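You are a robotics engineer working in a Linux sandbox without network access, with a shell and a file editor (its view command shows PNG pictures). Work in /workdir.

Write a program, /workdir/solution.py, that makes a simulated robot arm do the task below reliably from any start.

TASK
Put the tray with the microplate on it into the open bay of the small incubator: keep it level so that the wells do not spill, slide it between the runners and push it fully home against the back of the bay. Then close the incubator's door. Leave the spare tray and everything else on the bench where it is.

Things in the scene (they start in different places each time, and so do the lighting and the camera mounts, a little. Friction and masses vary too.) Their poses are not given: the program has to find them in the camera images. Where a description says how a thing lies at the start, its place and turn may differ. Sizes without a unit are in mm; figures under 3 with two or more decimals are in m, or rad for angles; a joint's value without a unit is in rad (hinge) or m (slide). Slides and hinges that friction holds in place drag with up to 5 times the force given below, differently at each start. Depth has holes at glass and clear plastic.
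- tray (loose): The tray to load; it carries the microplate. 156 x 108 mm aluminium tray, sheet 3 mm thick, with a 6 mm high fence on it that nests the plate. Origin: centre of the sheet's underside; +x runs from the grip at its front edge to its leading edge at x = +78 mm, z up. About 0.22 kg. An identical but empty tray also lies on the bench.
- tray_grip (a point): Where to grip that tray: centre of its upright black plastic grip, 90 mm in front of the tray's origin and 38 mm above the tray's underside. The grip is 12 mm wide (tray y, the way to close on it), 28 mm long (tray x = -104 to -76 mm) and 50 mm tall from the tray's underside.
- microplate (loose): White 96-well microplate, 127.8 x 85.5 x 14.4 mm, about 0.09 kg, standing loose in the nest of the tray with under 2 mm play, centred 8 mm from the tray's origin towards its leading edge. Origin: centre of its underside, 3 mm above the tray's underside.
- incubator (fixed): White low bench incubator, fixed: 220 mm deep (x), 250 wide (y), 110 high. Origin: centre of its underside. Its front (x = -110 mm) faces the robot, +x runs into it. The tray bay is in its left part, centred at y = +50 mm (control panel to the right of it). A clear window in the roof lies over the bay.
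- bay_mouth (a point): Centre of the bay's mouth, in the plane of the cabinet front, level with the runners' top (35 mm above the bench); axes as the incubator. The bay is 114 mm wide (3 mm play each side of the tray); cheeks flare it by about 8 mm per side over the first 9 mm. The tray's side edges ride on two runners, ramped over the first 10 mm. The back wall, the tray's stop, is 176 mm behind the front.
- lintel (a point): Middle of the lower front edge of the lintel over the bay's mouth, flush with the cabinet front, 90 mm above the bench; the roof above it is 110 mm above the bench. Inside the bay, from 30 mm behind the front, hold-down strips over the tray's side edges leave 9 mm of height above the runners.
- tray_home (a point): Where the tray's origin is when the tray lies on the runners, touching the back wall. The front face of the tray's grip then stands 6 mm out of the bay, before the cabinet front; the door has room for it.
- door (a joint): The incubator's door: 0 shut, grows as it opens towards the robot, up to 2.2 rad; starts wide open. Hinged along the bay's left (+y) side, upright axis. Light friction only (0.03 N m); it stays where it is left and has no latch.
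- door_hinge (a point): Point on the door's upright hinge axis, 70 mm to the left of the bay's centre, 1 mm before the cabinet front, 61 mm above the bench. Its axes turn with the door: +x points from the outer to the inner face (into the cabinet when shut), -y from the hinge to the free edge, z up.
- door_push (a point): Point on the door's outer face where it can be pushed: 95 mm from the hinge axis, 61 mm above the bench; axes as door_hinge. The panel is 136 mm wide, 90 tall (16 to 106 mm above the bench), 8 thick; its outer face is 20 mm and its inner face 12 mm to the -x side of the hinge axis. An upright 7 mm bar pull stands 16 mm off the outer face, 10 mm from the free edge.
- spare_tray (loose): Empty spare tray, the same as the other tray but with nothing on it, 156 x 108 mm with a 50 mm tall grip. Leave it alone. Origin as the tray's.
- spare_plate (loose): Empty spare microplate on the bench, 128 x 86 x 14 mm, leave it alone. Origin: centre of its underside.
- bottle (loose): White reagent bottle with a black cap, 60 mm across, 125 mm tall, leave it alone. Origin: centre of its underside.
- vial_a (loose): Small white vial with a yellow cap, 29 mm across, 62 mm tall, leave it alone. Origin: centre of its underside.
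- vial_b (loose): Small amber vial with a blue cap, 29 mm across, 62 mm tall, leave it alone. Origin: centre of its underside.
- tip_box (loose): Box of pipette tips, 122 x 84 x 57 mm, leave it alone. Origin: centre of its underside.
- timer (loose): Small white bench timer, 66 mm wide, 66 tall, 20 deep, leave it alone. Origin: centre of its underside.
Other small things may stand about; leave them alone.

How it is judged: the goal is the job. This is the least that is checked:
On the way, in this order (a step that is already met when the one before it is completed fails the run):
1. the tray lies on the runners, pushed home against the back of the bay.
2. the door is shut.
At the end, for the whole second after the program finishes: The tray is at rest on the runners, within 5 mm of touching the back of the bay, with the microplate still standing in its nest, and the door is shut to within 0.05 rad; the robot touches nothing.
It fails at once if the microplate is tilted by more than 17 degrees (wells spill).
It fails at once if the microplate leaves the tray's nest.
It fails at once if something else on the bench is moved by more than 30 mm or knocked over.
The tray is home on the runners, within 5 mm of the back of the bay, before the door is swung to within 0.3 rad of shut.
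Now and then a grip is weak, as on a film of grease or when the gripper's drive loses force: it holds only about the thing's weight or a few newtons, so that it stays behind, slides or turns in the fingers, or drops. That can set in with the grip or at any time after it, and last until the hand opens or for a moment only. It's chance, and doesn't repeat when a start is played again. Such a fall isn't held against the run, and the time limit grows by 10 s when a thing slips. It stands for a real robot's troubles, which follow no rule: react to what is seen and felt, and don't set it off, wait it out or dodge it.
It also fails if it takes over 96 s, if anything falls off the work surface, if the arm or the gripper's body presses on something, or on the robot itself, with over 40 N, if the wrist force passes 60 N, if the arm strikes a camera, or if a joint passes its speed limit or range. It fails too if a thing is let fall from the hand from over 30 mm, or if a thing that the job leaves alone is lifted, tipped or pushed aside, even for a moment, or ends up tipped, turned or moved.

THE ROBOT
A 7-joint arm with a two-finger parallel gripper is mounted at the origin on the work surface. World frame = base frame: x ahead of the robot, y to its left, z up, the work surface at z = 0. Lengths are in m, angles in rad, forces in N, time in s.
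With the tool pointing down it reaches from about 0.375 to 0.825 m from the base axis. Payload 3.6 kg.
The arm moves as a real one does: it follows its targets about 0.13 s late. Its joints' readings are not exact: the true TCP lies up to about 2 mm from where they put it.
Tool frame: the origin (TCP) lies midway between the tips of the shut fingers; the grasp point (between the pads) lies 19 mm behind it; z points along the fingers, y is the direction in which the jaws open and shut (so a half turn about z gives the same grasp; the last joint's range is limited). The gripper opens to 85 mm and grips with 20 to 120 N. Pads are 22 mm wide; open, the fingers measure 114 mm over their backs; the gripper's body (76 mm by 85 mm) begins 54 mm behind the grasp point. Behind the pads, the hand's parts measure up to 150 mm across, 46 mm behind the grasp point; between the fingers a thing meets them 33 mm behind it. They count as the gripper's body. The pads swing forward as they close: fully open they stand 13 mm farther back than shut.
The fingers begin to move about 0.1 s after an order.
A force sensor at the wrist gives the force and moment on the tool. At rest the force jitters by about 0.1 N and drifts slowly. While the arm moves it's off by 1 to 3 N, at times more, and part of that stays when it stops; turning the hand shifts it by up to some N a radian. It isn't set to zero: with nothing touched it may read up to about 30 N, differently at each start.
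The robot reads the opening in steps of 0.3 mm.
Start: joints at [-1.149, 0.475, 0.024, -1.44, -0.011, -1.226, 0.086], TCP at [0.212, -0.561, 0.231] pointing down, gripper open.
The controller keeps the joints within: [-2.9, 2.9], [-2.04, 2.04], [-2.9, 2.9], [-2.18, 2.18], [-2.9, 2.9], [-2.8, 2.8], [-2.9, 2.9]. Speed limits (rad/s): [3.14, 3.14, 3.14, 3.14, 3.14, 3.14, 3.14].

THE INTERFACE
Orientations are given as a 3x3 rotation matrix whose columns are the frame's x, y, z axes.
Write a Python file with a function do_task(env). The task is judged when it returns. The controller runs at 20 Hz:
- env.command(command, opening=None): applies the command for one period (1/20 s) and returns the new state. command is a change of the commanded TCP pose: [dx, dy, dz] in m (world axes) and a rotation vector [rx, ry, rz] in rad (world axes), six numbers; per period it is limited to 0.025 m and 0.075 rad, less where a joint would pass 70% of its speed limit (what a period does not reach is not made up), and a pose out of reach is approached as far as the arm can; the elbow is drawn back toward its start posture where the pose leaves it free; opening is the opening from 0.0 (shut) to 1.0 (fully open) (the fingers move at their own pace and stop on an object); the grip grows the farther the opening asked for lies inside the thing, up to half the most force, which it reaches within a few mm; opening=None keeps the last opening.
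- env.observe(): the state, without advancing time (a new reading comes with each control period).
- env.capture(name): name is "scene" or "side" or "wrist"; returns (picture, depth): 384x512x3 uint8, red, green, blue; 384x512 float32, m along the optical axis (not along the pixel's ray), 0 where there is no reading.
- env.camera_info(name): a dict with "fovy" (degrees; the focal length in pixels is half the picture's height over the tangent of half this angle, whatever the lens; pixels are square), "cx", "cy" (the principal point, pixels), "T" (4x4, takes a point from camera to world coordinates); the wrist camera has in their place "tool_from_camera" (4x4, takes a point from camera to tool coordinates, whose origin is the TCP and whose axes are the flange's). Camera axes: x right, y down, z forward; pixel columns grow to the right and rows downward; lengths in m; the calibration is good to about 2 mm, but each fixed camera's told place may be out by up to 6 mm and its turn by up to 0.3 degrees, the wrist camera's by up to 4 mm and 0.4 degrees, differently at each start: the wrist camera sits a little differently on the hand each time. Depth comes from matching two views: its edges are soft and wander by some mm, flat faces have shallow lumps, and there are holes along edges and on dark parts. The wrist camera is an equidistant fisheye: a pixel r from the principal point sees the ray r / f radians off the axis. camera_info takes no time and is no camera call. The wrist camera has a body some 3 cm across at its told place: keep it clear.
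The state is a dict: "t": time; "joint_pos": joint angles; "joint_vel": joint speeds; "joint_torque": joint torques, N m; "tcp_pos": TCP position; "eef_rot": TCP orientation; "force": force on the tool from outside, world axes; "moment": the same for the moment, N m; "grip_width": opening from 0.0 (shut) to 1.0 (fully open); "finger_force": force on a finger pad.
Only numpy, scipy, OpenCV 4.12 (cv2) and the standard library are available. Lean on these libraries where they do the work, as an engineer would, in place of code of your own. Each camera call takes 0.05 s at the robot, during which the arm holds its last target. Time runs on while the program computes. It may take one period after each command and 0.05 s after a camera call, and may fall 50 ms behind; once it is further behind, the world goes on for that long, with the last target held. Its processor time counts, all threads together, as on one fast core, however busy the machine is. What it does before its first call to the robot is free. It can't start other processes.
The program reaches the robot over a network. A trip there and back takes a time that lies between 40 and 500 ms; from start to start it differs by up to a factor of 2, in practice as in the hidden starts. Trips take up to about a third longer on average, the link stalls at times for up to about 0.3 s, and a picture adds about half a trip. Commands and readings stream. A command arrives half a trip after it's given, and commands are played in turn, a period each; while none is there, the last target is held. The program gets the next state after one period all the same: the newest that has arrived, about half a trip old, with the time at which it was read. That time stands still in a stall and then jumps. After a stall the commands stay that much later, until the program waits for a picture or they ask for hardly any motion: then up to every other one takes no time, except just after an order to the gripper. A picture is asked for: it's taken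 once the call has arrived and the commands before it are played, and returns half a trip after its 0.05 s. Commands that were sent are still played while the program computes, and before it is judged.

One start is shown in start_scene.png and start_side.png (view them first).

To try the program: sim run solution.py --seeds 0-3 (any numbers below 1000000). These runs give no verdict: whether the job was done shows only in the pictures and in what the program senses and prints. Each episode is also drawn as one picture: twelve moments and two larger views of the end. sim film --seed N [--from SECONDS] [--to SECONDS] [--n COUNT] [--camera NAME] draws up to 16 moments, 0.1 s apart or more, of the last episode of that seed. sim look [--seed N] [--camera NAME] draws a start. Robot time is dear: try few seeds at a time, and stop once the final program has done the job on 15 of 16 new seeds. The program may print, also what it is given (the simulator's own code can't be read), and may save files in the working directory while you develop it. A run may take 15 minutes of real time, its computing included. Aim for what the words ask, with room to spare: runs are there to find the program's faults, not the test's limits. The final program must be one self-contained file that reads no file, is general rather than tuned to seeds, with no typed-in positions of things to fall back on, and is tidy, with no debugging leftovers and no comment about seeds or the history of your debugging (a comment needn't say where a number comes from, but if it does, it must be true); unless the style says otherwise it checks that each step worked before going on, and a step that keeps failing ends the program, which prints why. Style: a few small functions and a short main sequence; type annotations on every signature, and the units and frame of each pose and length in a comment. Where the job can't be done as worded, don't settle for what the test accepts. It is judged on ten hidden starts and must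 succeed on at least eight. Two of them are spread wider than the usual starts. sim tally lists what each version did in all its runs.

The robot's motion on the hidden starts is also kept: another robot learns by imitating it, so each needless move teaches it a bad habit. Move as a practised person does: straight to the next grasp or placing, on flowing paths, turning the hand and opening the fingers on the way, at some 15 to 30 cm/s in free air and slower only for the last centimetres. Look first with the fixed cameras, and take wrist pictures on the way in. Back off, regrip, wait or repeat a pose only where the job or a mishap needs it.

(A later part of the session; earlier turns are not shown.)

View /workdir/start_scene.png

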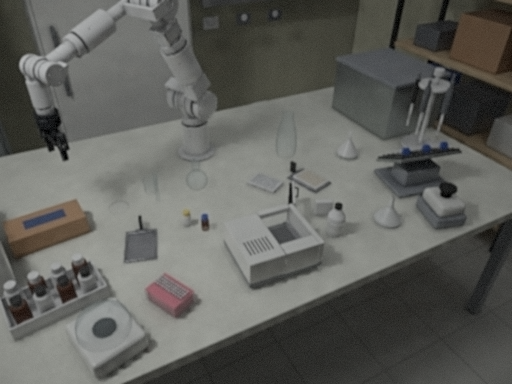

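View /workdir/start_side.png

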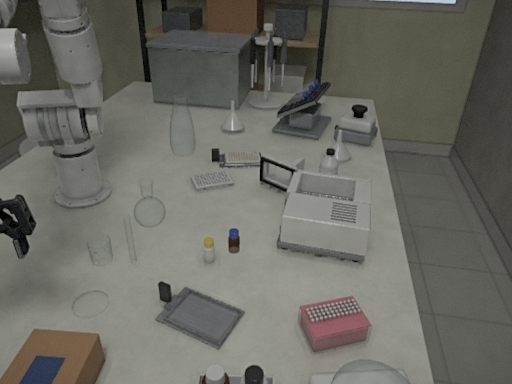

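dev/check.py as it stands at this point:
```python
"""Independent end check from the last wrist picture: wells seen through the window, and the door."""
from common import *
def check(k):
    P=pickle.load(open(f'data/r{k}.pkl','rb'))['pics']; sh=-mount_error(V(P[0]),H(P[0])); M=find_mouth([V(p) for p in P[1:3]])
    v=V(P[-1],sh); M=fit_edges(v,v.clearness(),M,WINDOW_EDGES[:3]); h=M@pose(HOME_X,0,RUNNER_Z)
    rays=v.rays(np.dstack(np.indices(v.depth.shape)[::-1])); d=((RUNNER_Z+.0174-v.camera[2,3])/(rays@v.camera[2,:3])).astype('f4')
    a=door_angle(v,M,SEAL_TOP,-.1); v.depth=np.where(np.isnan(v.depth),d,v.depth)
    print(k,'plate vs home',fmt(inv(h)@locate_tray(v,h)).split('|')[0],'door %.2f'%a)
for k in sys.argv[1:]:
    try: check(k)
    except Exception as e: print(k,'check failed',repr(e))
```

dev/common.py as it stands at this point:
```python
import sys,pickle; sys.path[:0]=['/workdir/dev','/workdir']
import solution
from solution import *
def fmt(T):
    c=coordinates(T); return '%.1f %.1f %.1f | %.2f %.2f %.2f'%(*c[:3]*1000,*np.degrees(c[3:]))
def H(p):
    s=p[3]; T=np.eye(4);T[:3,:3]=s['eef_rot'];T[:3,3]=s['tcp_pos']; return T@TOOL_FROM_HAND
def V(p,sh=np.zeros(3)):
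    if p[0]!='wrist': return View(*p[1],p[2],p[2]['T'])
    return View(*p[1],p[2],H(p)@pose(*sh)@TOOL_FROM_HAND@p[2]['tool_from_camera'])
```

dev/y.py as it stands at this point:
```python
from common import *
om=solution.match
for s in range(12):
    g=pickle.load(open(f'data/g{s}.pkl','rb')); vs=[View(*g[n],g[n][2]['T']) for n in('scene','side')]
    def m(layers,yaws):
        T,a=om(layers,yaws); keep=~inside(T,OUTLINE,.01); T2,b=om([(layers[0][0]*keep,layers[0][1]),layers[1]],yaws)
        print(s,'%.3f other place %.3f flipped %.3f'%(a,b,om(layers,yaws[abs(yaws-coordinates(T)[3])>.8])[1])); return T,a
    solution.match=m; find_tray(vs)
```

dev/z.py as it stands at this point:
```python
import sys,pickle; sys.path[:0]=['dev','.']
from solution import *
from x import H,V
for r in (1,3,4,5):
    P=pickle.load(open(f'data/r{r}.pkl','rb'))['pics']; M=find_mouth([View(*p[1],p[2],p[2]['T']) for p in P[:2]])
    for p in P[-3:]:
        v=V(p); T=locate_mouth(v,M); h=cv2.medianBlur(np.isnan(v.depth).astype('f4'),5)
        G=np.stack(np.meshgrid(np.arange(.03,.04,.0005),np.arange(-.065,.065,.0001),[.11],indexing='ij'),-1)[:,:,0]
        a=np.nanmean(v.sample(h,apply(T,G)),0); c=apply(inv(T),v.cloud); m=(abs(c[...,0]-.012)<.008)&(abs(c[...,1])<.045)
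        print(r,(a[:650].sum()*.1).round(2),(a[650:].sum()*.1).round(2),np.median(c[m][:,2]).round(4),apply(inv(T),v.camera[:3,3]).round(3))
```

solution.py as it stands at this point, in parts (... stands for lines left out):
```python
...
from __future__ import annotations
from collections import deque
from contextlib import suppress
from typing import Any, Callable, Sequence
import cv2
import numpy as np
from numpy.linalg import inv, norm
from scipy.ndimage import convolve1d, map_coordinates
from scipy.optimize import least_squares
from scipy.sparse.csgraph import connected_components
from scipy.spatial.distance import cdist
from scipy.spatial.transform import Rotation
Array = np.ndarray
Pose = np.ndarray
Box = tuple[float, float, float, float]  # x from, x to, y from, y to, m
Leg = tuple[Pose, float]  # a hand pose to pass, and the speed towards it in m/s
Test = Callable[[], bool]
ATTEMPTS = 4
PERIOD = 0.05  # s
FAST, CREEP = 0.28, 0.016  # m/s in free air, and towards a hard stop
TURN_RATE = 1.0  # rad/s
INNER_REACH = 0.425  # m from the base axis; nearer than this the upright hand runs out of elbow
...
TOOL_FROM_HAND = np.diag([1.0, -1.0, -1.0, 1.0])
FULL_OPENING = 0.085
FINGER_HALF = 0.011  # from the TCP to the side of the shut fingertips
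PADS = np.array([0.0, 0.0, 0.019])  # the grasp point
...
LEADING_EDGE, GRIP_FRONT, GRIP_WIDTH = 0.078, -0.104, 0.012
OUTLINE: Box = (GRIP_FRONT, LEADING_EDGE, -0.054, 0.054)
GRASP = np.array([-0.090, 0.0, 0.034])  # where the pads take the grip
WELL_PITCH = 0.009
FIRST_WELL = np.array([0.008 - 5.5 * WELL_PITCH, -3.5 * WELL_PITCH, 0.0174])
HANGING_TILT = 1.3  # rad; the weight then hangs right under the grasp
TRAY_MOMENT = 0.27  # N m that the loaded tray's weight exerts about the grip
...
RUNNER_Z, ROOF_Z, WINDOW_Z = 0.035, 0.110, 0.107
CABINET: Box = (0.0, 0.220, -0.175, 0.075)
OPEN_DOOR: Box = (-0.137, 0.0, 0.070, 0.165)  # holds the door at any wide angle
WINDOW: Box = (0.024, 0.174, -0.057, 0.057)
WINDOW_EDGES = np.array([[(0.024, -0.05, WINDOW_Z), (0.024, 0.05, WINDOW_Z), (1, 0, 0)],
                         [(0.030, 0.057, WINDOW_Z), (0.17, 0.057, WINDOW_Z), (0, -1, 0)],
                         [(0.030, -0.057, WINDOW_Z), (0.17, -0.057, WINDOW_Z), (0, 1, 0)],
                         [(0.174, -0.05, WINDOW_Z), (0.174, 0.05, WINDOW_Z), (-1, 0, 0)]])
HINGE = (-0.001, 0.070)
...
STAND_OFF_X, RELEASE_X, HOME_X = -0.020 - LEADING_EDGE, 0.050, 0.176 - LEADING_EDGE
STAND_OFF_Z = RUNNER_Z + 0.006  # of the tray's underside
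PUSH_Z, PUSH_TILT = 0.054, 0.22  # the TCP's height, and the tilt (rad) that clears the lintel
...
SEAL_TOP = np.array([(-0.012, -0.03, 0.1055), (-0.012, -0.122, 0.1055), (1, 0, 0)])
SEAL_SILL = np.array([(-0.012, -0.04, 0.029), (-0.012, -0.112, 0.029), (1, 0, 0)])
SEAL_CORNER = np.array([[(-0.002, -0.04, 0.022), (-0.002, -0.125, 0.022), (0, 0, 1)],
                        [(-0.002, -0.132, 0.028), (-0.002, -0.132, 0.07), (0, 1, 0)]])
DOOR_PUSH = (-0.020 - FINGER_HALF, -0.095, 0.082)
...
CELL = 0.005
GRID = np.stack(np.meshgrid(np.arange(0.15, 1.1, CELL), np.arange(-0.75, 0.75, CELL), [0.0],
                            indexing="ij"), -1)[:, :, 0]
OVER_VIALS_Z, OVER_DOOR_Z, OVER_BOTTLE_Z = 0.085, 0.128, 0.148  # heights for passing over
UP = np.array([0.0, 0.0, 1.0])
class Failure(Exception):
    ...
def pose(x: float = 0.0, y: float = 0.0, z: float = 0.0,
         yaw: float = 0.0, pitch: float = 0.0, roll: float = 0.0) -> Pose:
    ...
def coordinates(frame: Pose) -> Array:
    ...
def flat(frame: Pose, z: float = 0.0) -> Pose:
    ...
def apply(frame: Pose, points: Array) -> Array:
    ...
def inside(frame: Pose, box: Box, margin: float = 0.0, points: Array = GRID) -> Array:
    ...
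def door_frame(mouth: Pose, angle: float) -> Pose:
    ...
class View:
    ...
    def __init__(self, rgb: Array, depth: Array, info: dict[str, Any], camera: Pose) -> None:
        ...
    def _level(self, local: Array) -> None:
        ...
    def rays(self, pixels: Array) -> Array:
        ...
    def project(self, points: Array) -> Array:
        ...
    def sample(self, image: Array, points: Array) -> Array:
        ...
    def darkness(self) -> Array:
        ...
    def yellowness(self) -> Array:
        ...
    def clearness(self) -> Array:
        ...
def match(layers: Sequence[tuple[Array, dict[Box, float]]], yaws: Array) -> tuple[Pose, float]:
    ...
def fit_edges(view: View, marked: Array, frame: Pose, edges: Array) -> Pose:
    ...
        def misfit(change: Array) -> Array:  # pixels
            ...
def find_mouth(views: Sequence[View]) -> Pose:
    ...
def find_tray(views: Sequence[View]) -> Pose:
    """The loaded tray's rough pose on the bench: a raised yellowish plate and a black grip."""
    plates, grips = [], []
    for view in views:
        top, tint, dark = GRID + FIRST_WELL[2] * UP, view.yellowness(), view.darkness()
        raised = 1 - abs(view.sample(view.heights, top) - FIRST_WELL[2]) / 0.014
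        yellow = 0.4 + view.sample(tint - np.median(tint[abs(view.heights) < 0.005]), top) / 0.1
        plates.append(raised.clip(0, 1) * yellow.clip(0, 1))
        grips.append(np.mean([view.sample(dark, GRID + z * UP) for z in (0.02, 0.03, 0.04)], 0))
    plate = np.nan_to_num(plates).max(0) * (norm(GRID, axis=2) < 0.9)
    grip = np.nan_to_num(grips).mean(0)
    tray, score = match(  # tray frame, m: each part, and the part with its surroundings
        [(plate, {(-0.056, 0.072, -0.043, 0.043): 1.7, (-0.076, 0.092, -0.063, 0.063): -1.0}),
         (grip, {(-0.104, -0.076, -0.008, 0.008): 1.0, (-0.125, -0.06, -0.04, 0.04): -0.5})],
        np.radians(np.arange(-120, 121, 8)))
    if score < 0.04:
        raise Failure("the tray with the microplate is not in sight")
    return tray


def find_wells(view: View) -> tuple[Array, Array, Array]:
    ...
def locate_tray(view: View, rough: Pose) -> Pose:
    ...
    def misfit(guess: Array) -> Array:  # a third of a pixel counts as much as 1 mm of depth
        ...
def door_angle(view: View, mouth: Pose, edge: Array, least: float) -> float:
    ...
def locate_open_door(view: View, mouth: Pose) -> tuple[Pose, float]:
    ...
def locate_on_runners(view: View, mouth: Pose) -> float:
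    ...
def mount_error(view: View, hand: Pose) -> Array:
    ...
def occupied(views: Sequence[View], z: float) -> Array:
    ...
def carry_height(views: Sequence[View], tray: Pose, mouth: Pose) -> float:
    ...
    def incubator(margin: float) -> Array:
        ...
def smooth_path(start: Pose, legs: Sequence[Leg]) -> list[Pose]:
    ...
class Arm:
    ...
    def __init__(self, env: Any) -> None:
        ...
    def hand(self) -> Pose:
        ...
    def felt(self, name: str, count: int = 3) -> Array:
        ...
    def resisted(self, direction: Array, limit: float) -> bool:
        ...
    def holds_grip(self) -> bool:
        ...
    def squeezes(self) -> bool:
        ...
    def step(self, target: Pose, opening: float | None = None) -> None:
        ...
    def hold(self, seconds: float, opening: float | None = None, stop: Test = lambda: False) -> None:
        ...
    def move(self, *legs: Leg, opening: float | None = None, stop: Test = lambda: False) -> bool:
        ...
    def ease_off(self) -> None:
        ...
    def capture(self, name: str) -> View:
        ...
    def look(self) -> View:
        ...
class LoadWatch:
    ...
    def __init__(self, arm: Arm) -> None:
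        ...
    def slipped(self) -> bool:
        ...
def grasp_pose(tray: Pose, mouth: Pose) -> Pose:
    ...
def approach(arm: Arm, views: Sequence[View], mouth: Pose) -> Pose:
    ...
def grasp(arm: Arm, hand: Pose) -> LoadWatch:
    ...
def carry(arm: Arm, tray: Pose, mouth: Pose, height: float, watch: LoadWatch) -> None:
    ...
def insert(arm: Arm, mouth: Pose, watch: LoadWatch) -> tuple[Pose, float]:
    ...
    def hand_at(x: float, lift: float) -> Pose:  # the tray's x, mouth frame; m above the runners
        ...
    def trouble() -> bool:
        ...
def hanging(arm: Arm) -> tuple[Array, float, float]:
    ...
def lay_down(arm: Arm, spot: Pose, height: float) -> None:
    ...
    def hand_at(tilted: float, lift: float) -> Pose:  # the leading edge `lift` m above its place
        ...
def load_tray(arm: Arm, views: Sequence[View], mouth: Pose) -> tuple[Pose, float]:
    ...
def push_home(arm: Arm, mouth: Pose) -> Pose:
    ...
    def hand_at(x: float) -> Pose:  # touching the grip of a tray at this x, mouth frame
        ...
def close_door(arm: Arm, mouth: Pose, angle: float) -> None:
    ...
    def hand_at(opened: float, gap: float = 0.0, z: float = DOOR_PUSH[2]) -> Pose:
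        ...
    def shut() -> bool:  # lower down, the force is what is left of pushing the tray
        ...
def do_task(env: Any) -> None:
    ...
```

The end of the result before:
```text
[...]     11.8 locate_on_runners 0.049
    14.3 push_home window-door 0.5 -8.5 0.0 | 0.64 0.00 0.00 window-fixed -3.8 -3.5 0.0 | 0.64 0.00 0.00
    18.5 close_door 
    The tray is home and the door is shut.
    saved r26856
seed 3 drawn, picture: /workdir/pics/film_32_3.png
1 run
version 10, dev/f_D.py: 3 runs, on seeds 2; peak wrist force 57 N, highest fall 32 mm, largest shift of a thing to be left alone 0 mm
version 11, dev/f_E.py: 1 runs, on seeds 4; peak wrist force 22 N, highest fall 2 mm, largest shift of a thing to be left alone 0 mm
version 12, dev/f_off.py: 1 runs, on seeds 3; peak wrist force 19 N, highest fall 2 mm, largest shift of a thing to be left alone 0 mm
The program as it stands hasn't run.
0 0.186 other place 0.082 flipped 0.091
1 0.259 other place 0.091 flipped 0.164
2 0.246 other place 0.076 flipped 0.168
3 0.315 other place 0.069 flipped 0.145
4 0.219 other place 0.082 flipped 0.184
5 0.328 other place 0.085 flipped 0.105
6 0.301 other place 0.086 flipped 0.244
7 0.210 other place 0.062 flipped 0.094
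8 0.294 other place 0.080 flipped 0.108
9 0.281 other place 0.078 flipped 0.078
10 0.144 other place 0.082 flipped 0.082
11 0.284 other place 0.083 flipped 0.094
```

```bash
cd /workdir; python dev/check.py 25677 26856; cat > dev/y.py <<'E'
from common import *
import itertools
D=[]
for s in range(12):
    g=pickle.load(open(f'data/g{s}.pkl','rb')); vs=[View(*g[n],g[n][2]['T']) for n in('scene','side')]; F=[]
    for v in vs:
        top,tint,dark=GRID+FIRST_WELL[2]*UP,v.yellowness(),v.darkness()
        F.append((v.sample(v.heights,top),v.sample(tint-np.median(tint[abs(v.heights)<.005]),top),np.array([v.sample(dark,GRID+z*UP) for z in(.02,.03,.04)])))
    D.append((find_tray(vs),F))
yaws=np.radians(np.arange(-120,121,8))
def run(y0,ys,d0,mode,ring):
    out=[]
    for T0,F in D:
        plate=np.nan_to_num([(1-abs(h-.0174)/.014).clip(0,1)*(y0+t/ys).clip(0,1) for h,t,d in F]).max(0)*(norm(GRID,axis=2)<.9)
        G=np.nan_to_num([((d-d0)/.4).clip(0,1).mean(0) for h,t,d in F]); grip=G.mean(0) if mode==0 else G.min(0) if mode==1 else G.prod(0)**.5
        P={(-0.056, 0.072, -0.043, 0.043): 1+ring*.62, (-0.076, 0.092, -0.063, 0.063): -ring}; Gp={(-0.104, -0.076, -0.008, 0.008): 1.0, (-0.125, -0.06, -0.04, 0.04): -1.}
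        T,a=match([(plate,P),(grip,Gp)],yaws); b=match([(plate*~inside(T,OUTLINE,.01),P),(grip,Gp)],yaws)[1]; c=match([(plate,P),(grip,Gp)],yaws[abs(yaws-coordinates(T)[3])>.8])[1]
        out.append((a,b,c,norm((T-T0)[:2,3])))
    o=np.array(out); print((y0,ys,d0,mode,ring),'min true %.3f max other %.3f  ratios other %.2f flip %.2f  moved %.3f'%(o[:,0].min(),o[:,1].max(),(o[:,1]/o[:,0]).max(),(o[:,2]/o[:,0]).max(),o[:,3].max()),flush=True)
run(*eval(sys.argv[1]))
E
export OMP_NUM_THREADS=1; printf '%s\n' ".4,.1,.2,0,1" ".4,.1,.2,1,1" ".4,.1,.2,2,1" ".2,.08,.2,2,1" ".2,.08,.3,2,1" ".2,.08,.1,1,1" ".1,.06,.2,2,1" ".2,.08,.2,2,1.8" | xargs -P4 -n1 python dev/y.py
```

```text
25677 plate vs home 0.9 -2.5 0.5  door -0.00
26856 plate vs home -1.1 0.4 0.3  door -0.01
(0.4, 0.1, 0.2, 1, 1) min true 0.085 max other 0.116  ratios other 0.87 flip 0.87  moved 0.038
(0.4, 0.1, 0.2, 0, 1) min true 0.135 max other 0.088  ratios other 0.51 flip 0.92  moved 0.007
(0.2, 0.08, 0.2, 2, 1) min true 0.109 max other 0.117  ratios other 0.85 flip 0.85  moved 0.038
(0.4, 0.1, 0.2, 2, 1) min true 0.144 max other 0.117  ratios other 0.65 flip 0.75  moved 0.038
(0.2, 0.08, 0.3, 2, 1) min true 0.058 max other 0.095  ratios other 0.97 flip 0.97  moved 1.098
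(0.2, 0.08, 0.1, 1, 1) min true 0.153 max other 0.133  ratios other 0.60 flip 0.69  moved 0.038
(0.1, 0.06, 0.2, 2, 1) min true 0.107 max other 0.117  ratios other 0.87 flip 0.87  moved 0.038
(0.2, 0.08, 0.2, 2, 1.8) min true 0.111 max other 0.111  ratios other 0.85 flip 0.85  moved 0.038
```

```bash
cd /workdir; cat > dev/z.py <<'E'
from common import *
rows=[]; cm=lambda a:cv2.resize(cv2.applyColorMap((np.nan_to_num(a)*255).clip(0,255).astype('u1'),cv2.COLORMAP_TURBO)[125:25:-1,270:40:-1],None,fx=1.6,fy=1.6,interpolation=0)
for s in (0,4,6,7,10,2):
    g=pickle.load(open(f'data/g{s}.pkl','rb')); vs=[View(*g[n],g[n][2]['T']) for n in('scene','side')]; r=[];Y=[]
    for v in vs:
        top,tint,dark=GRID+FIRST_WELL[2]*UP,v.yellowness(),v.darkness()
        h=v.sample(v.heights,top); t=v.sample(tint-np.median(tint[abs(v.heights)<.005]),top)
        Y.append((1-abs(h-.0174)/.014).clip(0,1)*(.4+t/.1).clip(0,1)); r.append(np.mean([v.sample(dark,GRID+z*UP) for z in(.02,.03,.04)],0))
    rows.append(np.hstack([cm(Y[0]),cm(Y[1]),cm(r[0]),cm(r[1]),cm(np.sqrt(r[0]*r[1]))]))
cv2.imwrite('pics/a.png',np.vstack(rows))
E
python dev/z.py
```

View /workdir/pics/a.png

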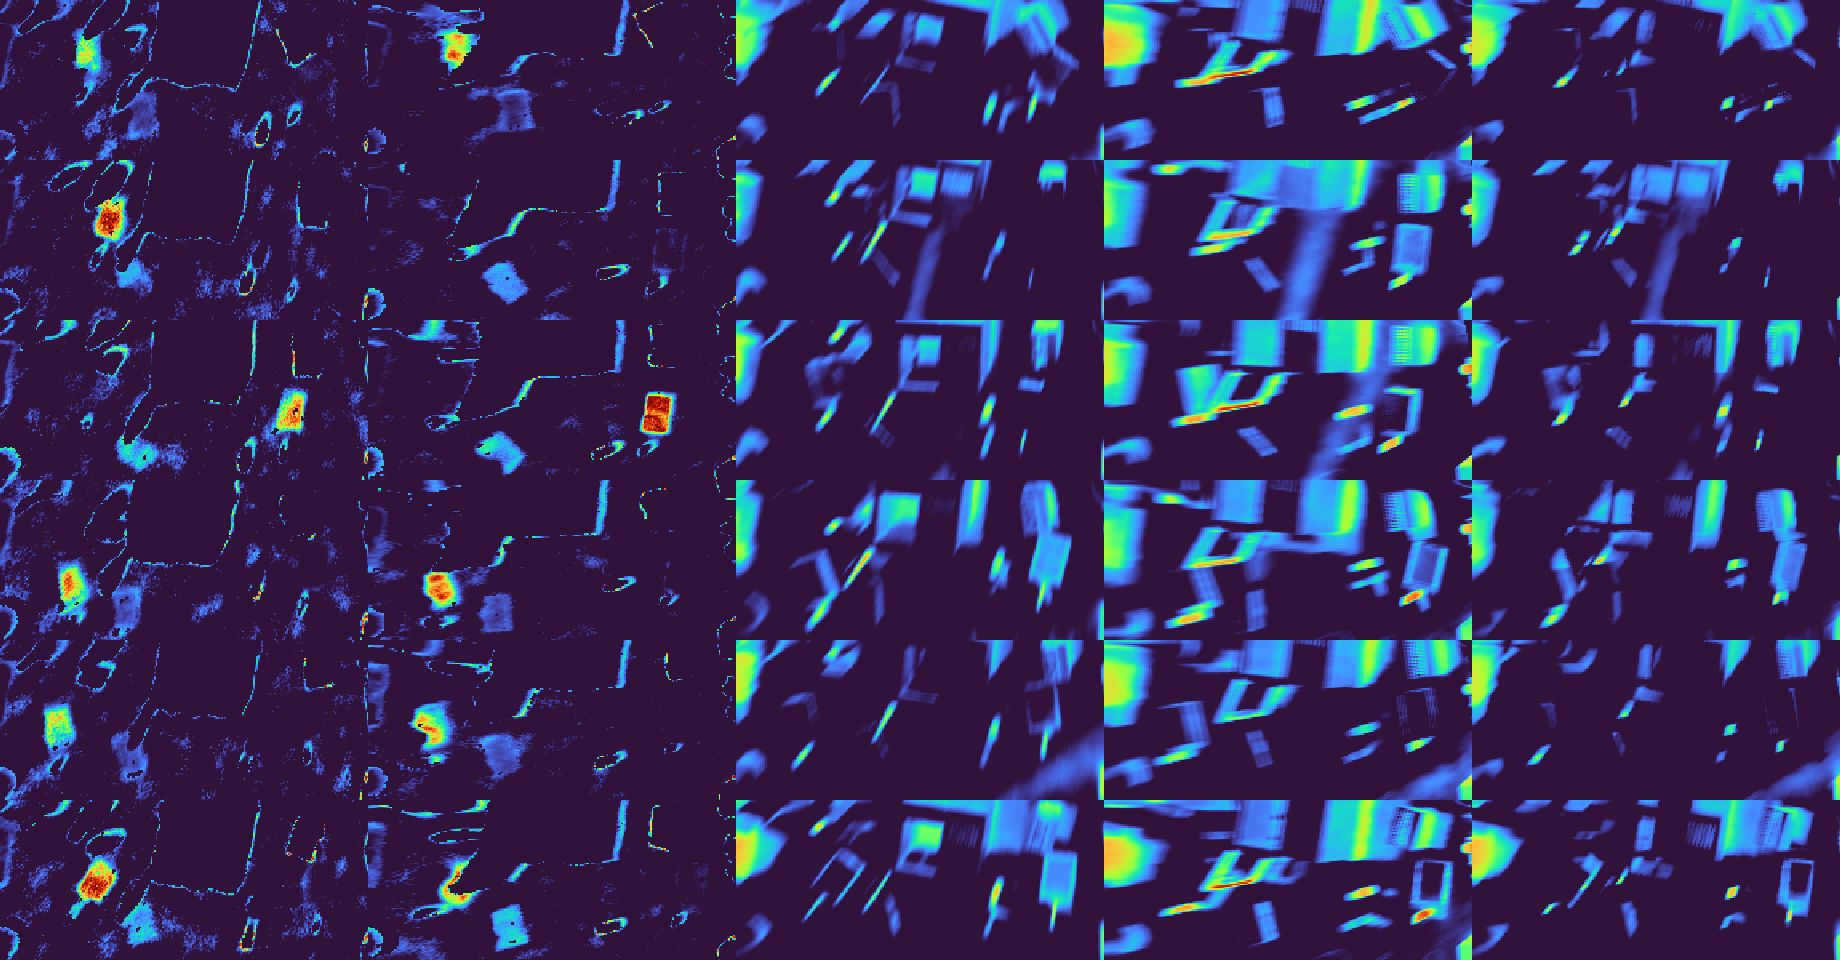

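```bash
cd /workdir; cat > dev/y.py <<'E'
from common import *
TR=[(608.5,329.7,4.7),(578.6,260.9,-2),(510,310,-37),(523,266,-13),(592.6,264.8,-9.5),(494,-378,-27),(476.7,-298,-6.6),(432.6,381,20),(521,-433,-11),(482,-423,12.7),(497.5,414.5,11.7),(544,-389,-31.6)]
D=[]
for s in range(12):
    g=pickle.load(open(f'data/g{s}.pkl','rb')); vs=[View(*g[n],g[n][2]['T']) for n in('scene','side')]; F=[]
    for v in vs:
        top,tint,dark=GRID+FIRST_WELL[2]*UP,v.yellowness(),v.darkness()
        F.append((v.sample(v.heights,top),v.sample(tint-np.median(tint[abs(v.heights)<.005]),top),np.array([v.sample(dark,GRID+z*UP) for z in(.02,.03,.04)])))
    D.append(F)
yaws=np.radians(np.arange(-120,121,8))
def run(y0,ys,mode,n,off,ring):
    out=[]
    for t0,F in zip(TR,D):
        plate=np.nan_to_num([(1-abs(h-.0174)/.014).clip(0,1)*(y0+t/ys).clip(0,1) for h,t,d in F]).max(0)*(norm(GRID,axis=2)<.9)
        G=np.nan_to_num([d.mean(0) for h,t,d in F]); grip=(G.mean(0) if mode==0 else G.min(0) if mode==1 else G.prod(0)**.5)+off
        P={(-0.056, 0.072, -0.043, 0.043): 1+ring*.62, (-0.076, 0.092, -0.063, 0.063): -ring}; Gp={(-0.104, -0.076, -0.008, 0.008): 1.0, (-0.125, -0.06, -0.04, 0.04): -.5}
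        T,a=match([(plate,P)]*n+[(grip,Gp)],yaws); b=match([(plate*~inside(T,OUTLINE,.01),P)]*n+[(grip,Gp)],yaws)[1]; c=match([(plate,P)]*n+[(grip,Gp)],yaws[abs(yaws-coordinates(T)[3])>.8])[1]
        out.append((a,b,c,norm(T[:2,3]*1e3-t0[:2]),abs(np.degrees(coordinates(T)[3])-t0[2])))
    o=np.array(out); print((y0,ys,mode,n,off,ring),'min true %.3f max other %.3f  ratios other %.2f flip %.2f  err %.0f mm %.0f deg'%(o[:,0].min(),o[:,1].max(),(o[:,1]/o[:,0]).max(),(o[:,2]/o[:,0]).max(),*o[:,3:].max(0)),flush=True)
run(*eval(sys.argv[1]))
E
export OMP_NUM_THREADS=1; printf '%s\n' ".4,.1,0,2,0,1" ".4,.1,2,2,0,1" ".2,.08,0,2,0,1" ".2,.08,2,2,0,1" ".2,.08,2,2,.2,1.8" ".2,.08,0,2,0,1.8" ".2,.08,2,3,0,1" ".2,.08,0,3,0,1" | xargs -P4 -n1 python dev/y.py
```

```text
(0.2, 0.08, 0, 2, 0, 1) min true 0.038 max other 0.018  ratios other 0.42 flip 0.62  err 9 mm 5 deg
(0.4, 0.1, 2, 2, 0, 1) min true 0.063 max other 0.020  ratios other 0.27 flip 0.62  err 11 mm 12 deg
(0.4, 0.1, 0, 2, 0, 1) min true 0.061 max other 0.018  ratios other 0.26 flip 0.64  err 9 mm 5 deg
(0.2, 0.08, 2, 2, 0, 1) min true 0.040 max other 0.020  ratios other 0.43 flip 0.64  err 9 mm 5 deg
(0.2, 0.08, 2, 2, 0.2, 1.8) min true 0.058 max other 0.026  ratios other 0.38 flip 0.62  err 8 mm 5 deg
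(0.2, 0.08, 0, 2, 0, 1.8) min true 0.041 max other 0.019  ratios other 0.40 flip 0.54  err 9 mm 5 deg
(0.2, 0.08, 0, 3, 0, 1) min true 0.014 max other 0.004  ratios other 0.23 flip 0.48  err 9 mm 5 deg
(0.2, 0.08, 2, 3, 0, 1) min true 0.015 max other 0.004  ratios other 0.24 flip 0.53  err 8 mm 5 deg
```

```bash
cd /workdir; python - <<'E'
s=open('solution.py').read()
i=s.index('    plate = np.nan_to_num(plates)'); j=s.index('        raise Failure("the tray with the microplate')
s=s[:i]+'''    # Boxes in the tray frame, m: each part, and the part with its surroundings.
    plate = (np.nan_to_num(plates).max(0) * (norm(GRID, axis=2) < 0.9),
             {(-0.056, 0.072, -0.043, 0.043): 1.62, (-0.076, 0.092, -0.063, 0.063): -1.0})
    grip = (np.nan_to_num(grips).mean(0),
            {(-0.104, -0.076, -0.008, 0.008): 1.0, (-0.125, -0.06, -0.04, 0.04): -0.5})
    # Other things are dark too, so the plate counts twice.
    tray, score = match([plate, plate, grip], np.radians(np.arange(-120, 121, 8)))
    if score < 0.012:
'''+s[j:]
open('solution.py','w').write(s)
E
awk 'length>100{print FILENAME": "FNR": "length}' solution.py; python -m pyflakes solution.py; sed -n '395,700p' solution.py; sim run dev/wrap.py --seeds 100-103
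```

```text
solution.py: 247: 102
solution.py: 307: 103
solution.py: 368: 101
solution.py: 402: 102
solution.py: 440: 102
solution.py: 443: 101
solution.py: 558: 109
solution.py: 598: 105
        change = knots[-1] - knots[-2]
        times.append(times[-1] + max(norm(change[:3]) / speed, norm(change[3:]) / TURN_RATE, 1e-3))
    ticks = np.arange(-4, times[-1] / PERIOD + 5) * PERIOD
    path = np.stack([np.interp(ticks, times, column) for column in np.transpose(knots)], 1)
    keep_out = min(INNER_REACH + 0.02, *(norm(knot[:2]) for knot in knots))  # m from the base axis
    path[:, :2] *= np.maximum(1, keep_out / norm(path[:, :2], axis=1, keepdims=True))
    window = np.hanning(11)[1:-1]
    return [pose(*row) for row in convolve1d(path, window / window.sum(), axis=0, mode="nearest")[1:]]


class Arm:
    """Streams hand poses to the robot and keeps its last second of readings."""

    def __init__(self, env: Any) -> None:
        self.env = env
        self.states = deque([env.observe()] * 20, maxlen=20)
        self.target = flat(self.hand(), self.hand()[2, 3])  # the commanded hand pose
        self.camera_shift = np.zeros(3)  # correction to the wrist camera's place, hand frame, m
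        self.camera_shift = -mount_error(self.capture("wrist"), self.hand())

    def hand(self) -> Pose:
        """The hand's pose as last read."""
        tool = np.eye(4)
        tool[:3, :3], tool[:3, 3] = self.states[-1]["eef_rot"], self.states[-1]["tcp_pos"]
        return tool @ TOOL_FROM_HAND

    def felt(self, name: str, count: int = 3) -> Array:
        """The median of a reading over the last `count` periods."""
        return np.median([state[name] for state in self.states][-count:], axis=0)

    def resisted(self, direction: Array, limit: float) -> bool:
        """Whether over `limit` N of new force opposes a motion in a world direction."""
        return (self.felt("force", 20) - self.felt("force")) @ direction > limit

    def holds_grip(self) -> bool:
        """Whether the fingers stand as far apart as the tray's grip is wide."""
        return abs(self.felt("grip_width", 1) * FULL_OPENING - GRIP_WIDTH) < 0.004

    def squeezes(self) -> bool:
        """Whether the fingers press firmly on the tray's grip."""
        return self.holds_grip() and self.felt("finger_force", 1) > 30

    def step(self, target: Pose, opening: float | None = None) -> None:
        """Command a hand pose, and perhaps an opening (0 to 1), for one period."""
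        turn = Rotation.from_matrix(target[:3, :3] @ self.target[:3, :3].T).as_rotvec()
        self.states.append(self.env.command(np.r_[target[:3, 3] - self.target[:3, 3], turn], opening))
        self.target = target

    def hold(self, seconds: float, opening: float | None = None, stop: Test = lambda: False) -> None:
        """Stay in place for a time, or until stop()."""
        for _ in range(round(seconds / PERIOD)):
            self.step(self.target, opening)
            if stop():
                return

    def move(self, *legs: Leg, opening: float | None = None, stop: Test = lambda: False) -> bool:
        """Pass through hand poses; True if stop() ended the move early."""
        for target in smooth_path(self.target, legs):
            creeping = norm(target[:3, 3] - self.target[:3, 3]) < 2 * CREEP * PERIOD
            self.step(target, opening)
            while creeping and self.states[-1]["t"] == self.states[-2]["t"]:
                self.step(self.target)  # the link is stalled, so a contact would go unfelt
            if stop():
                return True
        return False

    def ease_off(self) -> None:
        """Take back the part of the target that a contact keeps the hand from reaching."""
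        behind = (self.hand() - self.target)[:3, 3]  # world axes, m
        self.step(pose(*behind / max(1.0, norm(behind) / 0.02)) @ self.target)

    def capture(self, name: str) -> View:
        """A camera's picture, placed in the world."""
        rgb, depth = self.env.capture(name)
        self.states.append(self.env.observe())
        info = self.env.camera_info(name)
        if name != "wrist":
            return View(rgb, depth, info, info["T"])
        tool = self.hand() @ pose(*self.camera_shift) @ TOOL_FROM_HAND
        return View(rgb, depth, info, tool @ info["tool_from_camera"])

    def look(self) -> View:
        """A wrist picture, taken once the arm has caught up with its target."""
        self.hold(0.15)
        view = self.capture("wrist")
        error = coordinates(inv(self.target) @ self.hand())
        if norm(error[:3]) > 0.007 or norm(error[3:]) > 0.025:  # the controller cut a move short
            self.target = self.hand()
        return view


class LoadWatch:
    """Tells a slip by the loss of the moment that the tray's weight puts on the wrist."""

    def __init__(self, arm: Arm) -> None:
        """To be made with the open fingers at the grip."""
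        self.arm = arm
        self.lifted_z = arm.target[2, 3] + 0.009  # the TCP's height once the tray is off the bench
        self.unloaded = arm.felt("moment")  # N m, world axes

    def slipped(self) -> bool:
        """To be asked once per period."""
        hand = self.arm.hand()
        if hand[2, 3] < self.lifted_z:
            return False
        change = self.arm.felt("moment", 5) - self.unloaded - TRAY_MOMENT * hand[:3, 1]
        self.unloaded = self.unloaded + 0.2 * change  # follows the sensor's drift
        return change @ hand[:3, 1] < -0.55 * TRAY_MOMENT or not self.arm.squeezes()


# ---------------------------------------------------------------------------- the job

def grasp_pose(tray: Pose, mouth: Pose) -> Pose:
    """The hand's pose on the grip, leaning forward where it has to come close to the base."""
    nearest = min(norm(apply(frame, GRASP)[:2]) for frame in (tray, mouth @ pose(STAND_OFF_X)))
    lean = np.clip((INNER_REACH - nearest) / 0.33, 0.0, 0.12)  # the wrist is 0.33 m behind the TCP
    return pose(*apply(tray, GRASP), coordinates(tray)[3], lean) @ pose(*-PADS)


def approach(arm: Arm, views: Sequence[View], mouth: Pose) -> Pose:
    """Find the loaded tray and bring the open hand above its grip; returns its rough pose."""
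    tray = find_tray(views)
    arm.move((pose(z=0.12) @ grasp_pose(tray, mouth), FAST), opening=0.45)
    return tray


def grasp(arm: Arm, hand: Pose) -> LoadWatch:
    """Go down to a hand pose on the grip and close the fingers."""
    above = [(pose(z=z) @ hand, 0.2) for z in (0.055, 0.012) if hand[2, 3] + z < arm.target[2, 3]]
    arm.move(*above, (hand, 0.08))
    watch = LoadWatch(arm)
    arm.hold(1.0, opening=0.0, stop=arm.squeezes)
    if not arm.squeezes():
        raise Failure("the fingers have no firm hold of the tray's grip")
    return watch


def carry(arm: Arm, tray: Pose, mouth: Pose, height: float, watch: LoadWatch) -> None:
    """Lift the tray to a height (m), carry it level and lower it in front of the bay."""
    grip = inv(flat(tray)) @ arm.target  # the hand in the tray frame
    goal = mouth @ pose(STAND_OFF_X)
    stations = [(flat(tray, 0.026), 0.07), (flat(tray, height), 0.22),
                (flat(goal, height), FAST), (flat(goal, STAND_OFF_Z), 0.22)]
    if arm.move(*[(station @ grip, speed) for station, speed in stations], stop=watch.slipped):
        raise Failure("the tray slipped in the fingers")


def insert(arm: Arm, mouth: Pose, watch: LoadWatch) -> tuple[Pose, float]:
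    """Line the tray up and slide it onto the runners; returns the mouth's pose and door's angle."""
    view = arm.look()
    tray = locate_tray(view, arm.hand())
    if tray[2, 2] < np.cos(0.035):
        raise Failure("the tray has turned in the fingers")
    grip = inv(tray) @ arm.hand()  # the hand in the tray frame
    mouth, angle = locate_open_door(view, mouth)

    def hand_at(x: float, lift: float) -> Pose:  # the tray's x, mouth frame; m above the runners
        return mouth @ pose(x, 0, RUNNER_Z + lift) @ grip

    def trouble() -> bool:
        entered = (inv(mouth) @ arm.hand() @ inv(grip))[0, 3] + LEADING_EDGE > 0.008
        return arm.resisted(mouth[:3, 0], 9) or (not entered and watch.slipped())

    if arm.move((hand_at(-0.010 - LEADING_EDGE, 0.0035), 0.05), (hand_at(0.035 - LEADING_EDGE, 0.002), 0.05),
                (hand_at(RELEASE_X, 0.0), 0.11), stop=trouble):
        arm.ease_off()
        arm.move((hand_at(STAND_OFF_X, 0.003), 0.08))
        raise Failure("the tray slipped or caught on its way into the bay")
    return mouth, angle


def hanging(arm: Arm) -> tuple[Array, float, float]:
    """How the tray hangs: the grasp point (tray frame, m), its tilt, its leading edge's z (m)."""
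    view = arm.look()
    pivot = apply(arm.hand(), PADS)  # world frame, m
    ahead, pads = LEADING_EDGE - GRASP[0], GRASP.copy()
    try:
        tray = locate_tray(view, arm.hand())
        tilt, pads[2] = coordinates(tray)[4], apply(inv(tray), pivot)[2]
    except Failure:  # its wells are out of sight: it has swung down as far as it can
        tilt = min(HANGING_TILT, np.arcsin(min(1.0, pivot[2] / np.hypot(ahead, pads[2])))
                   - np.arctan2(pads[2], ahead))
    return pads, tilt, pivot[2] - ahead * np.sin(tilt) - pads[2] * np.cos(tilt)


def lay_down(arm: Arm, spot: Pose, height: float) -> None:
    """Lay a tray that may hang askew at a pose on the bench, and let go of it.

    Its leading edge, passing things at `height` m, is set down first; lowering the hand about
    that edge then turns the tray level in the fingers.
    """
    def hand_at(tilted: float, lift: float) -> Pose:  # the leading edge `lift` m above its place
        tray = spot @ pose(LEADING_EDGE, 0, lift, pitch=tilted) @ pose(-LEADING_EDGE)
        return pose(*apply(tray, pads), coordinates(spot)[3], lean) @ pose(*-PADS)

    lean = coordinates(arm.target)[4]
    pads, tilt, edge_z = hanging(arm)
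    far = norm((hand_at(tilt, 0.0) - arm.target)[:2, 3]) > 0.045
    if far and (edge_z > 0.008 or tilt > 0.7):  # a gentle slope can slide along the bench
        rise = max(0.0, height - edge_z)
        arm.move((pose(z=rise) @ arm.target, 0.15), (hand_at(tilt, edge_z + rise), 0.15))
        pads, tilt, edge_z = hanging(arm)
    arc = [(hand_at(tilted, 0.003), 0.07) for tilted in np.linspace(tilt, 0.0, 6)]
    if arm.move((hand_at(tilt, edge_z), 0.15), (hand_at(tilt, np.clip(edge_z, 0.003, 0.02)), 0.15), *arc,
                stop=lambda: arm.resisted(-UP, 20)):
        arm.ease_off()
    arm.hold(0.3, opening=0.45)


def load_tray(arm: Arm, views: Sequence[View], mouth: Pose) -> tuple[Pose, float]:
    """Bring the tray onto the runners; returns the mouth's pose and the door's angle."""
    tray, height = approach(arm, views, mouth), OVER_DOOR_Z
    for _ in range(ATTEMPTS):
        try:
            tray = locate_tray(arm.look(), tray)
            height = carry_height(views, tray, mouth)
            watch = grasp(arm, grasp_pose(tray, mouth))
            carry(arm, tray, mouth, height, watch)
            return insert(arm, mouth, watch)
        except Failure as failure:
            print(f"Mishap: {failure}.")
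        if arm.holds_grip():
            tray = min(flat(tray), mouth @ pose(STAND_OFF_X),  # the nearer of two clear spots
                       key=lambda spot: norm(apply(spot, GRASP) - arm.target[:3, 3]))
            lay_down(arm, tray, height)
        else:
            arm.move((flat(arm.target, 0.2), 0.2), opening=0.45)
            tray = approach(arm, [arm.capture(name) for name in ("scene", "side", "wrist")], mouth)
    raise Failure("the tray could not be brought into the bay")


def push_home(arm: Arm, mouth: Pose) -> Pose:
    """Let go and push the grip with the shut fingertips; returns the mouth's pose as last seen."""
    view = arm.look()
    with suppress(Failure):
        mouth = fit_edges(view, view.clearness(), mouth, WINDOW_EDGES[:3])

    def hand_at(x: float) -> Pose:  # touching the grip of a tray at this x, mouth frame
        return mouth @ pose(x + GRIP_FRONT - FINGER_HALF, 0, PUSH_Z, pitch=-PUSH_TILT)

    arm.move((hand_at(locate_on_runners(view, mouth) - 0.010), 0.15), opening=0.3)
    legs = [(hand_at(HOME_X - 0.005), 0.08), (hand_at(HOME_X + 0.008), CREEP)]
    for limit in (5, 10, 15):  # N
        stopped = arm.move(*legs, opening=0.0, stop=lambda: arm.resisted(mouth[:3, 0], limit))
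        gap = (hand_at(HOME_X) - arm.hand())[:3, 3] @ mouth[:3, 0]  # m
        arm.ease_off()
        if stopped and gap < 0.003:
            return mouth
        legs = legs[-1:]
    raise Failure("the tray was not felt to reach the back of the bay")


def close_door(arm: Arm, mouth: Pose, angle: float) -> None:
    """Reach over the door, swing it to with the shut fingertips and see that it is shut."""
    def hand_at(opened: float, gap: float = 0.0, z: float = DOOR_PUSH[2]) -> Pose:
        """`gap` m off the outer face of the door, open by an angle, and z m above the bench."""
        return door_frame(mouth, opened) @ pose(DOOR_PUSH[0] - gap, DOOR_PUSH[1], z, yaw=opened)

    def shut() -> bool:  # lower down, the force is what is left of pushing the tray
        return arm.hand()[2, 3] > PUSH_Z + 0.02 and arm.resisted(mouth[:3, 0], 5)

    way_out = [(mouth @ pose(-0.036, 0, 0.068, pitch=-PUSH_TILT), 0.15),
               (mouth @ pose(-0.052, 0.03, OVER_DOOR_Z, pitch=-PUSH_TILT / 2), FAST)]
    for _ in range(ATTEMPTS):
        swing = [(hand_at(opened), 0.2) for opened in np.linspace(max(angle, 0.08), 0.08, 12)]
        arm.move(*way_out, (hand_at(angle, 0.018, OVER_DOOR_Z), FAST), (hand_at(angle, 0.018), 0.2),
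                 *swing, (hand_at(-0.07), CREEP), stop=shut)
        arm.ease_off()
        arm.move((flat(arm.target, OVER_DOOR_Z) @ pose(-0.025), 0.15))
        angle, way_out = door_angle(arm.look(), mouth, SEAL_TOP, least=-0.1), []
        if angle < 0.035:
            return
    raise Failure("the door does not shut")


def do_task(env: Any) -> None:
    """Put the loaded tray into the incubator, push it home and shut the door."""
    arm = Arm(env)
    views = [arm.capture("scene"), arm.capture("side")]
    try:
        mouth, angle = load_tray(arm, views, find_mouth(views))
        mouth = push_home(arm, mouth)
        close_door(arm, mouth, angle)
    except Failure as failure:
        print(f"Stopped: {failure}.")
    else:
        print("The tray is home and the door is shut.")
seed 100: ran (18.36 s, 0.53 s of it while the program computed)
  peaks (forces smoothed over 0.04 s; joint_speed as a share of its limit): {'wrist_N': 17.87, 'joint_speed': 0.37}
  printed:
    0.0 find_mouth 650.8 28.0 0.0 | -10.42 0.00 0.00
    3.0 locate_tray 440.2 -256.3 -0.1 | 23.65 0.08 0.22 // -4.9 0.7 -0.1 | -0.35 0.08 0.22
    3.0 carry_height 0.085
    7.5 locate_tray 557.3 44.2 41.8 | -10.65 -0.04 0.12 // 94.0 0.4 -15.3 | -0.03 0.01 0.10
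    7.5 locate_open_door -4.7 -2.0 0.0 | 0.00 0.00 0.00 angle 1.92
    10.1 locate_on_runners 0.0495
    12.7 push_home window-door -0.1 2.2 0.0 | 0.15 0.00 0.00 window-fixed -4.8 0.1 0.0 | 0.15 0.00 0.00
    16.9 close_door 
    The tray is home and the door is shut.
    saved r27913
seed 101: ran (20.29 s, 0.49 s of it while the program computed)
  peaks (forces smoothed over 0.04 s; joint_speed as a share of its limit): {'wrist_N': 21.57, 'joint_speed': 0.28}
  printed:
    0.0 find_mouth 637.6 -16.1 0.0 | 2.03 0.00 0.00
    4.5 locate_tray 440.3 290.3 0.0 | 1.65 0.13 0.05 // 5.3 0.3 0.0 | 1.65 0.13 0.05
    4.5 carry_height 0.128
    9.2 locate_tray 539.7 -21.1 40.6 | 2.32 1.89 0.04 // 90.7 -1.6 -17.6 | 0.30 2.03 0.04
    9.2 locate_open_door 1.6 -1.1 0.0 | 0.00 0.00 0.00 angle 1.95
    12.0 locate_on_runners 0.0498
    14.6 push_home window-door 0.5 -0.5 0.0 | 0.70 0.00 0.00 window-fixed 2.1 -1.6 0.0 | 0.70 0.00 0.00
    18.8 close_door 
    The tray is home and the door is shut.
    saved r27917
seed 102: ran (23.5 s, 0.34 s of it while the program computed)
  peaks (forces smoothed over 0.04 s; joint_speed as a share of its limit): {'wrist_N': 17.64, 'joint_speed': 0.34}
  printed:
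    0.0 find_mouth 602.8 12.9 0.0 | -4.78 0.00 0.00
    4.6 locate_tray 506.4 376.6 0.2 | 19.98 0.04 -0.02 // -0.6 7.5 0.2 | -4.02 0.04 -0.02
    4.6 carry_height 0.128
    9.1 locate_tray 504.3 17.8 38.0 | -4.82 3.12 -0.01 // 91.5 -1.5 -17.5 | 0.18 1.72 -0.03
    Mishap: the tray has turned in the fingers.
    9.4 locate_tray 503.9 18.7 36.6 | -4.74 3.20 -0.00 // 91.5 -1.6 -17.9 | 0.17 1.73 -0.01
    10.7 lay_down 
    10.8 locate_tray 502.3 16.7 -6.8 | -4.55 1.55 -1.32 // -2.5 -4.6 -6.8 | 0.23 1.55 -1.32
    10.8 carry_height 0.041
    12.9 locate_tray 506.6 23.7 40.3 | -3.53 0.25 -0.05 // 93.6 -0.2 -8.4 | 1.05 -1.64 -0.08
    12.9 locate_open_door -0.5 4.3 0.0 | -0.00 0.00 0.00 angle 1.78
    15.5 locate_on_runners 0.0512
    18.0 push_home window-door 0.1 1.1 0.0 | 0.71 0.00 0.00 window-fixed -0.4 5.4 0.0 | 0.71 0.00 0.00
    22.1 close_door 
    The tray is home and the door is shut.
    saved r27916
seed 103: ran (18.36 s, 0.57 s of it while the program computed)
  peaks (forces smoothed over 0.04 s; joint_speed as a share of its limit): {'wrist_N': 20.3, 'joint_speed': 0.33}
  printed:
    0.0 find_mouth 595.7 -43.5 0.0 | 8.15 0.00 0.00
    2.8 locate_tray 576.6 -371.5 0.3 | 5.06 -0.07 -0.07 // 1.4 -1.7 0.3 | -2.94 -0.07 -0.07
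    2.8 carry_height 0.128
    7.4 locate_tray 501.7 -58.1 43.8 | 8.28 -0.27 -0.09 // 94.5 -1.6 -11.5 | 0.12 -1.78 -0.06
    7.4 locate_open_door 0.0 0.0 0.0 | 0.00 0.00 0.00 angle 1.86
    10.1 locate_on_runners 0.0441
    12.8 push_home window-door 5.5 -0.5 0.0 | 0.39 0.00 0.00 window-fixed 5.5 -0.5 0.0 | 0.39 0.00 0.00
    16.9 close_door 
    The tray is home and the door is shut.
    saved r27918
seed 100 drawn, picture: /workdir/pics/film_36_100.png
seed 101 drawn, picture: /workdir/pics/film_36_101.png
seed 102 drawn, picture: /workdir/pics/film_36_102.png
seed 103 drawn, picture: /workdir/pics/film_36_103.png
4 run
```

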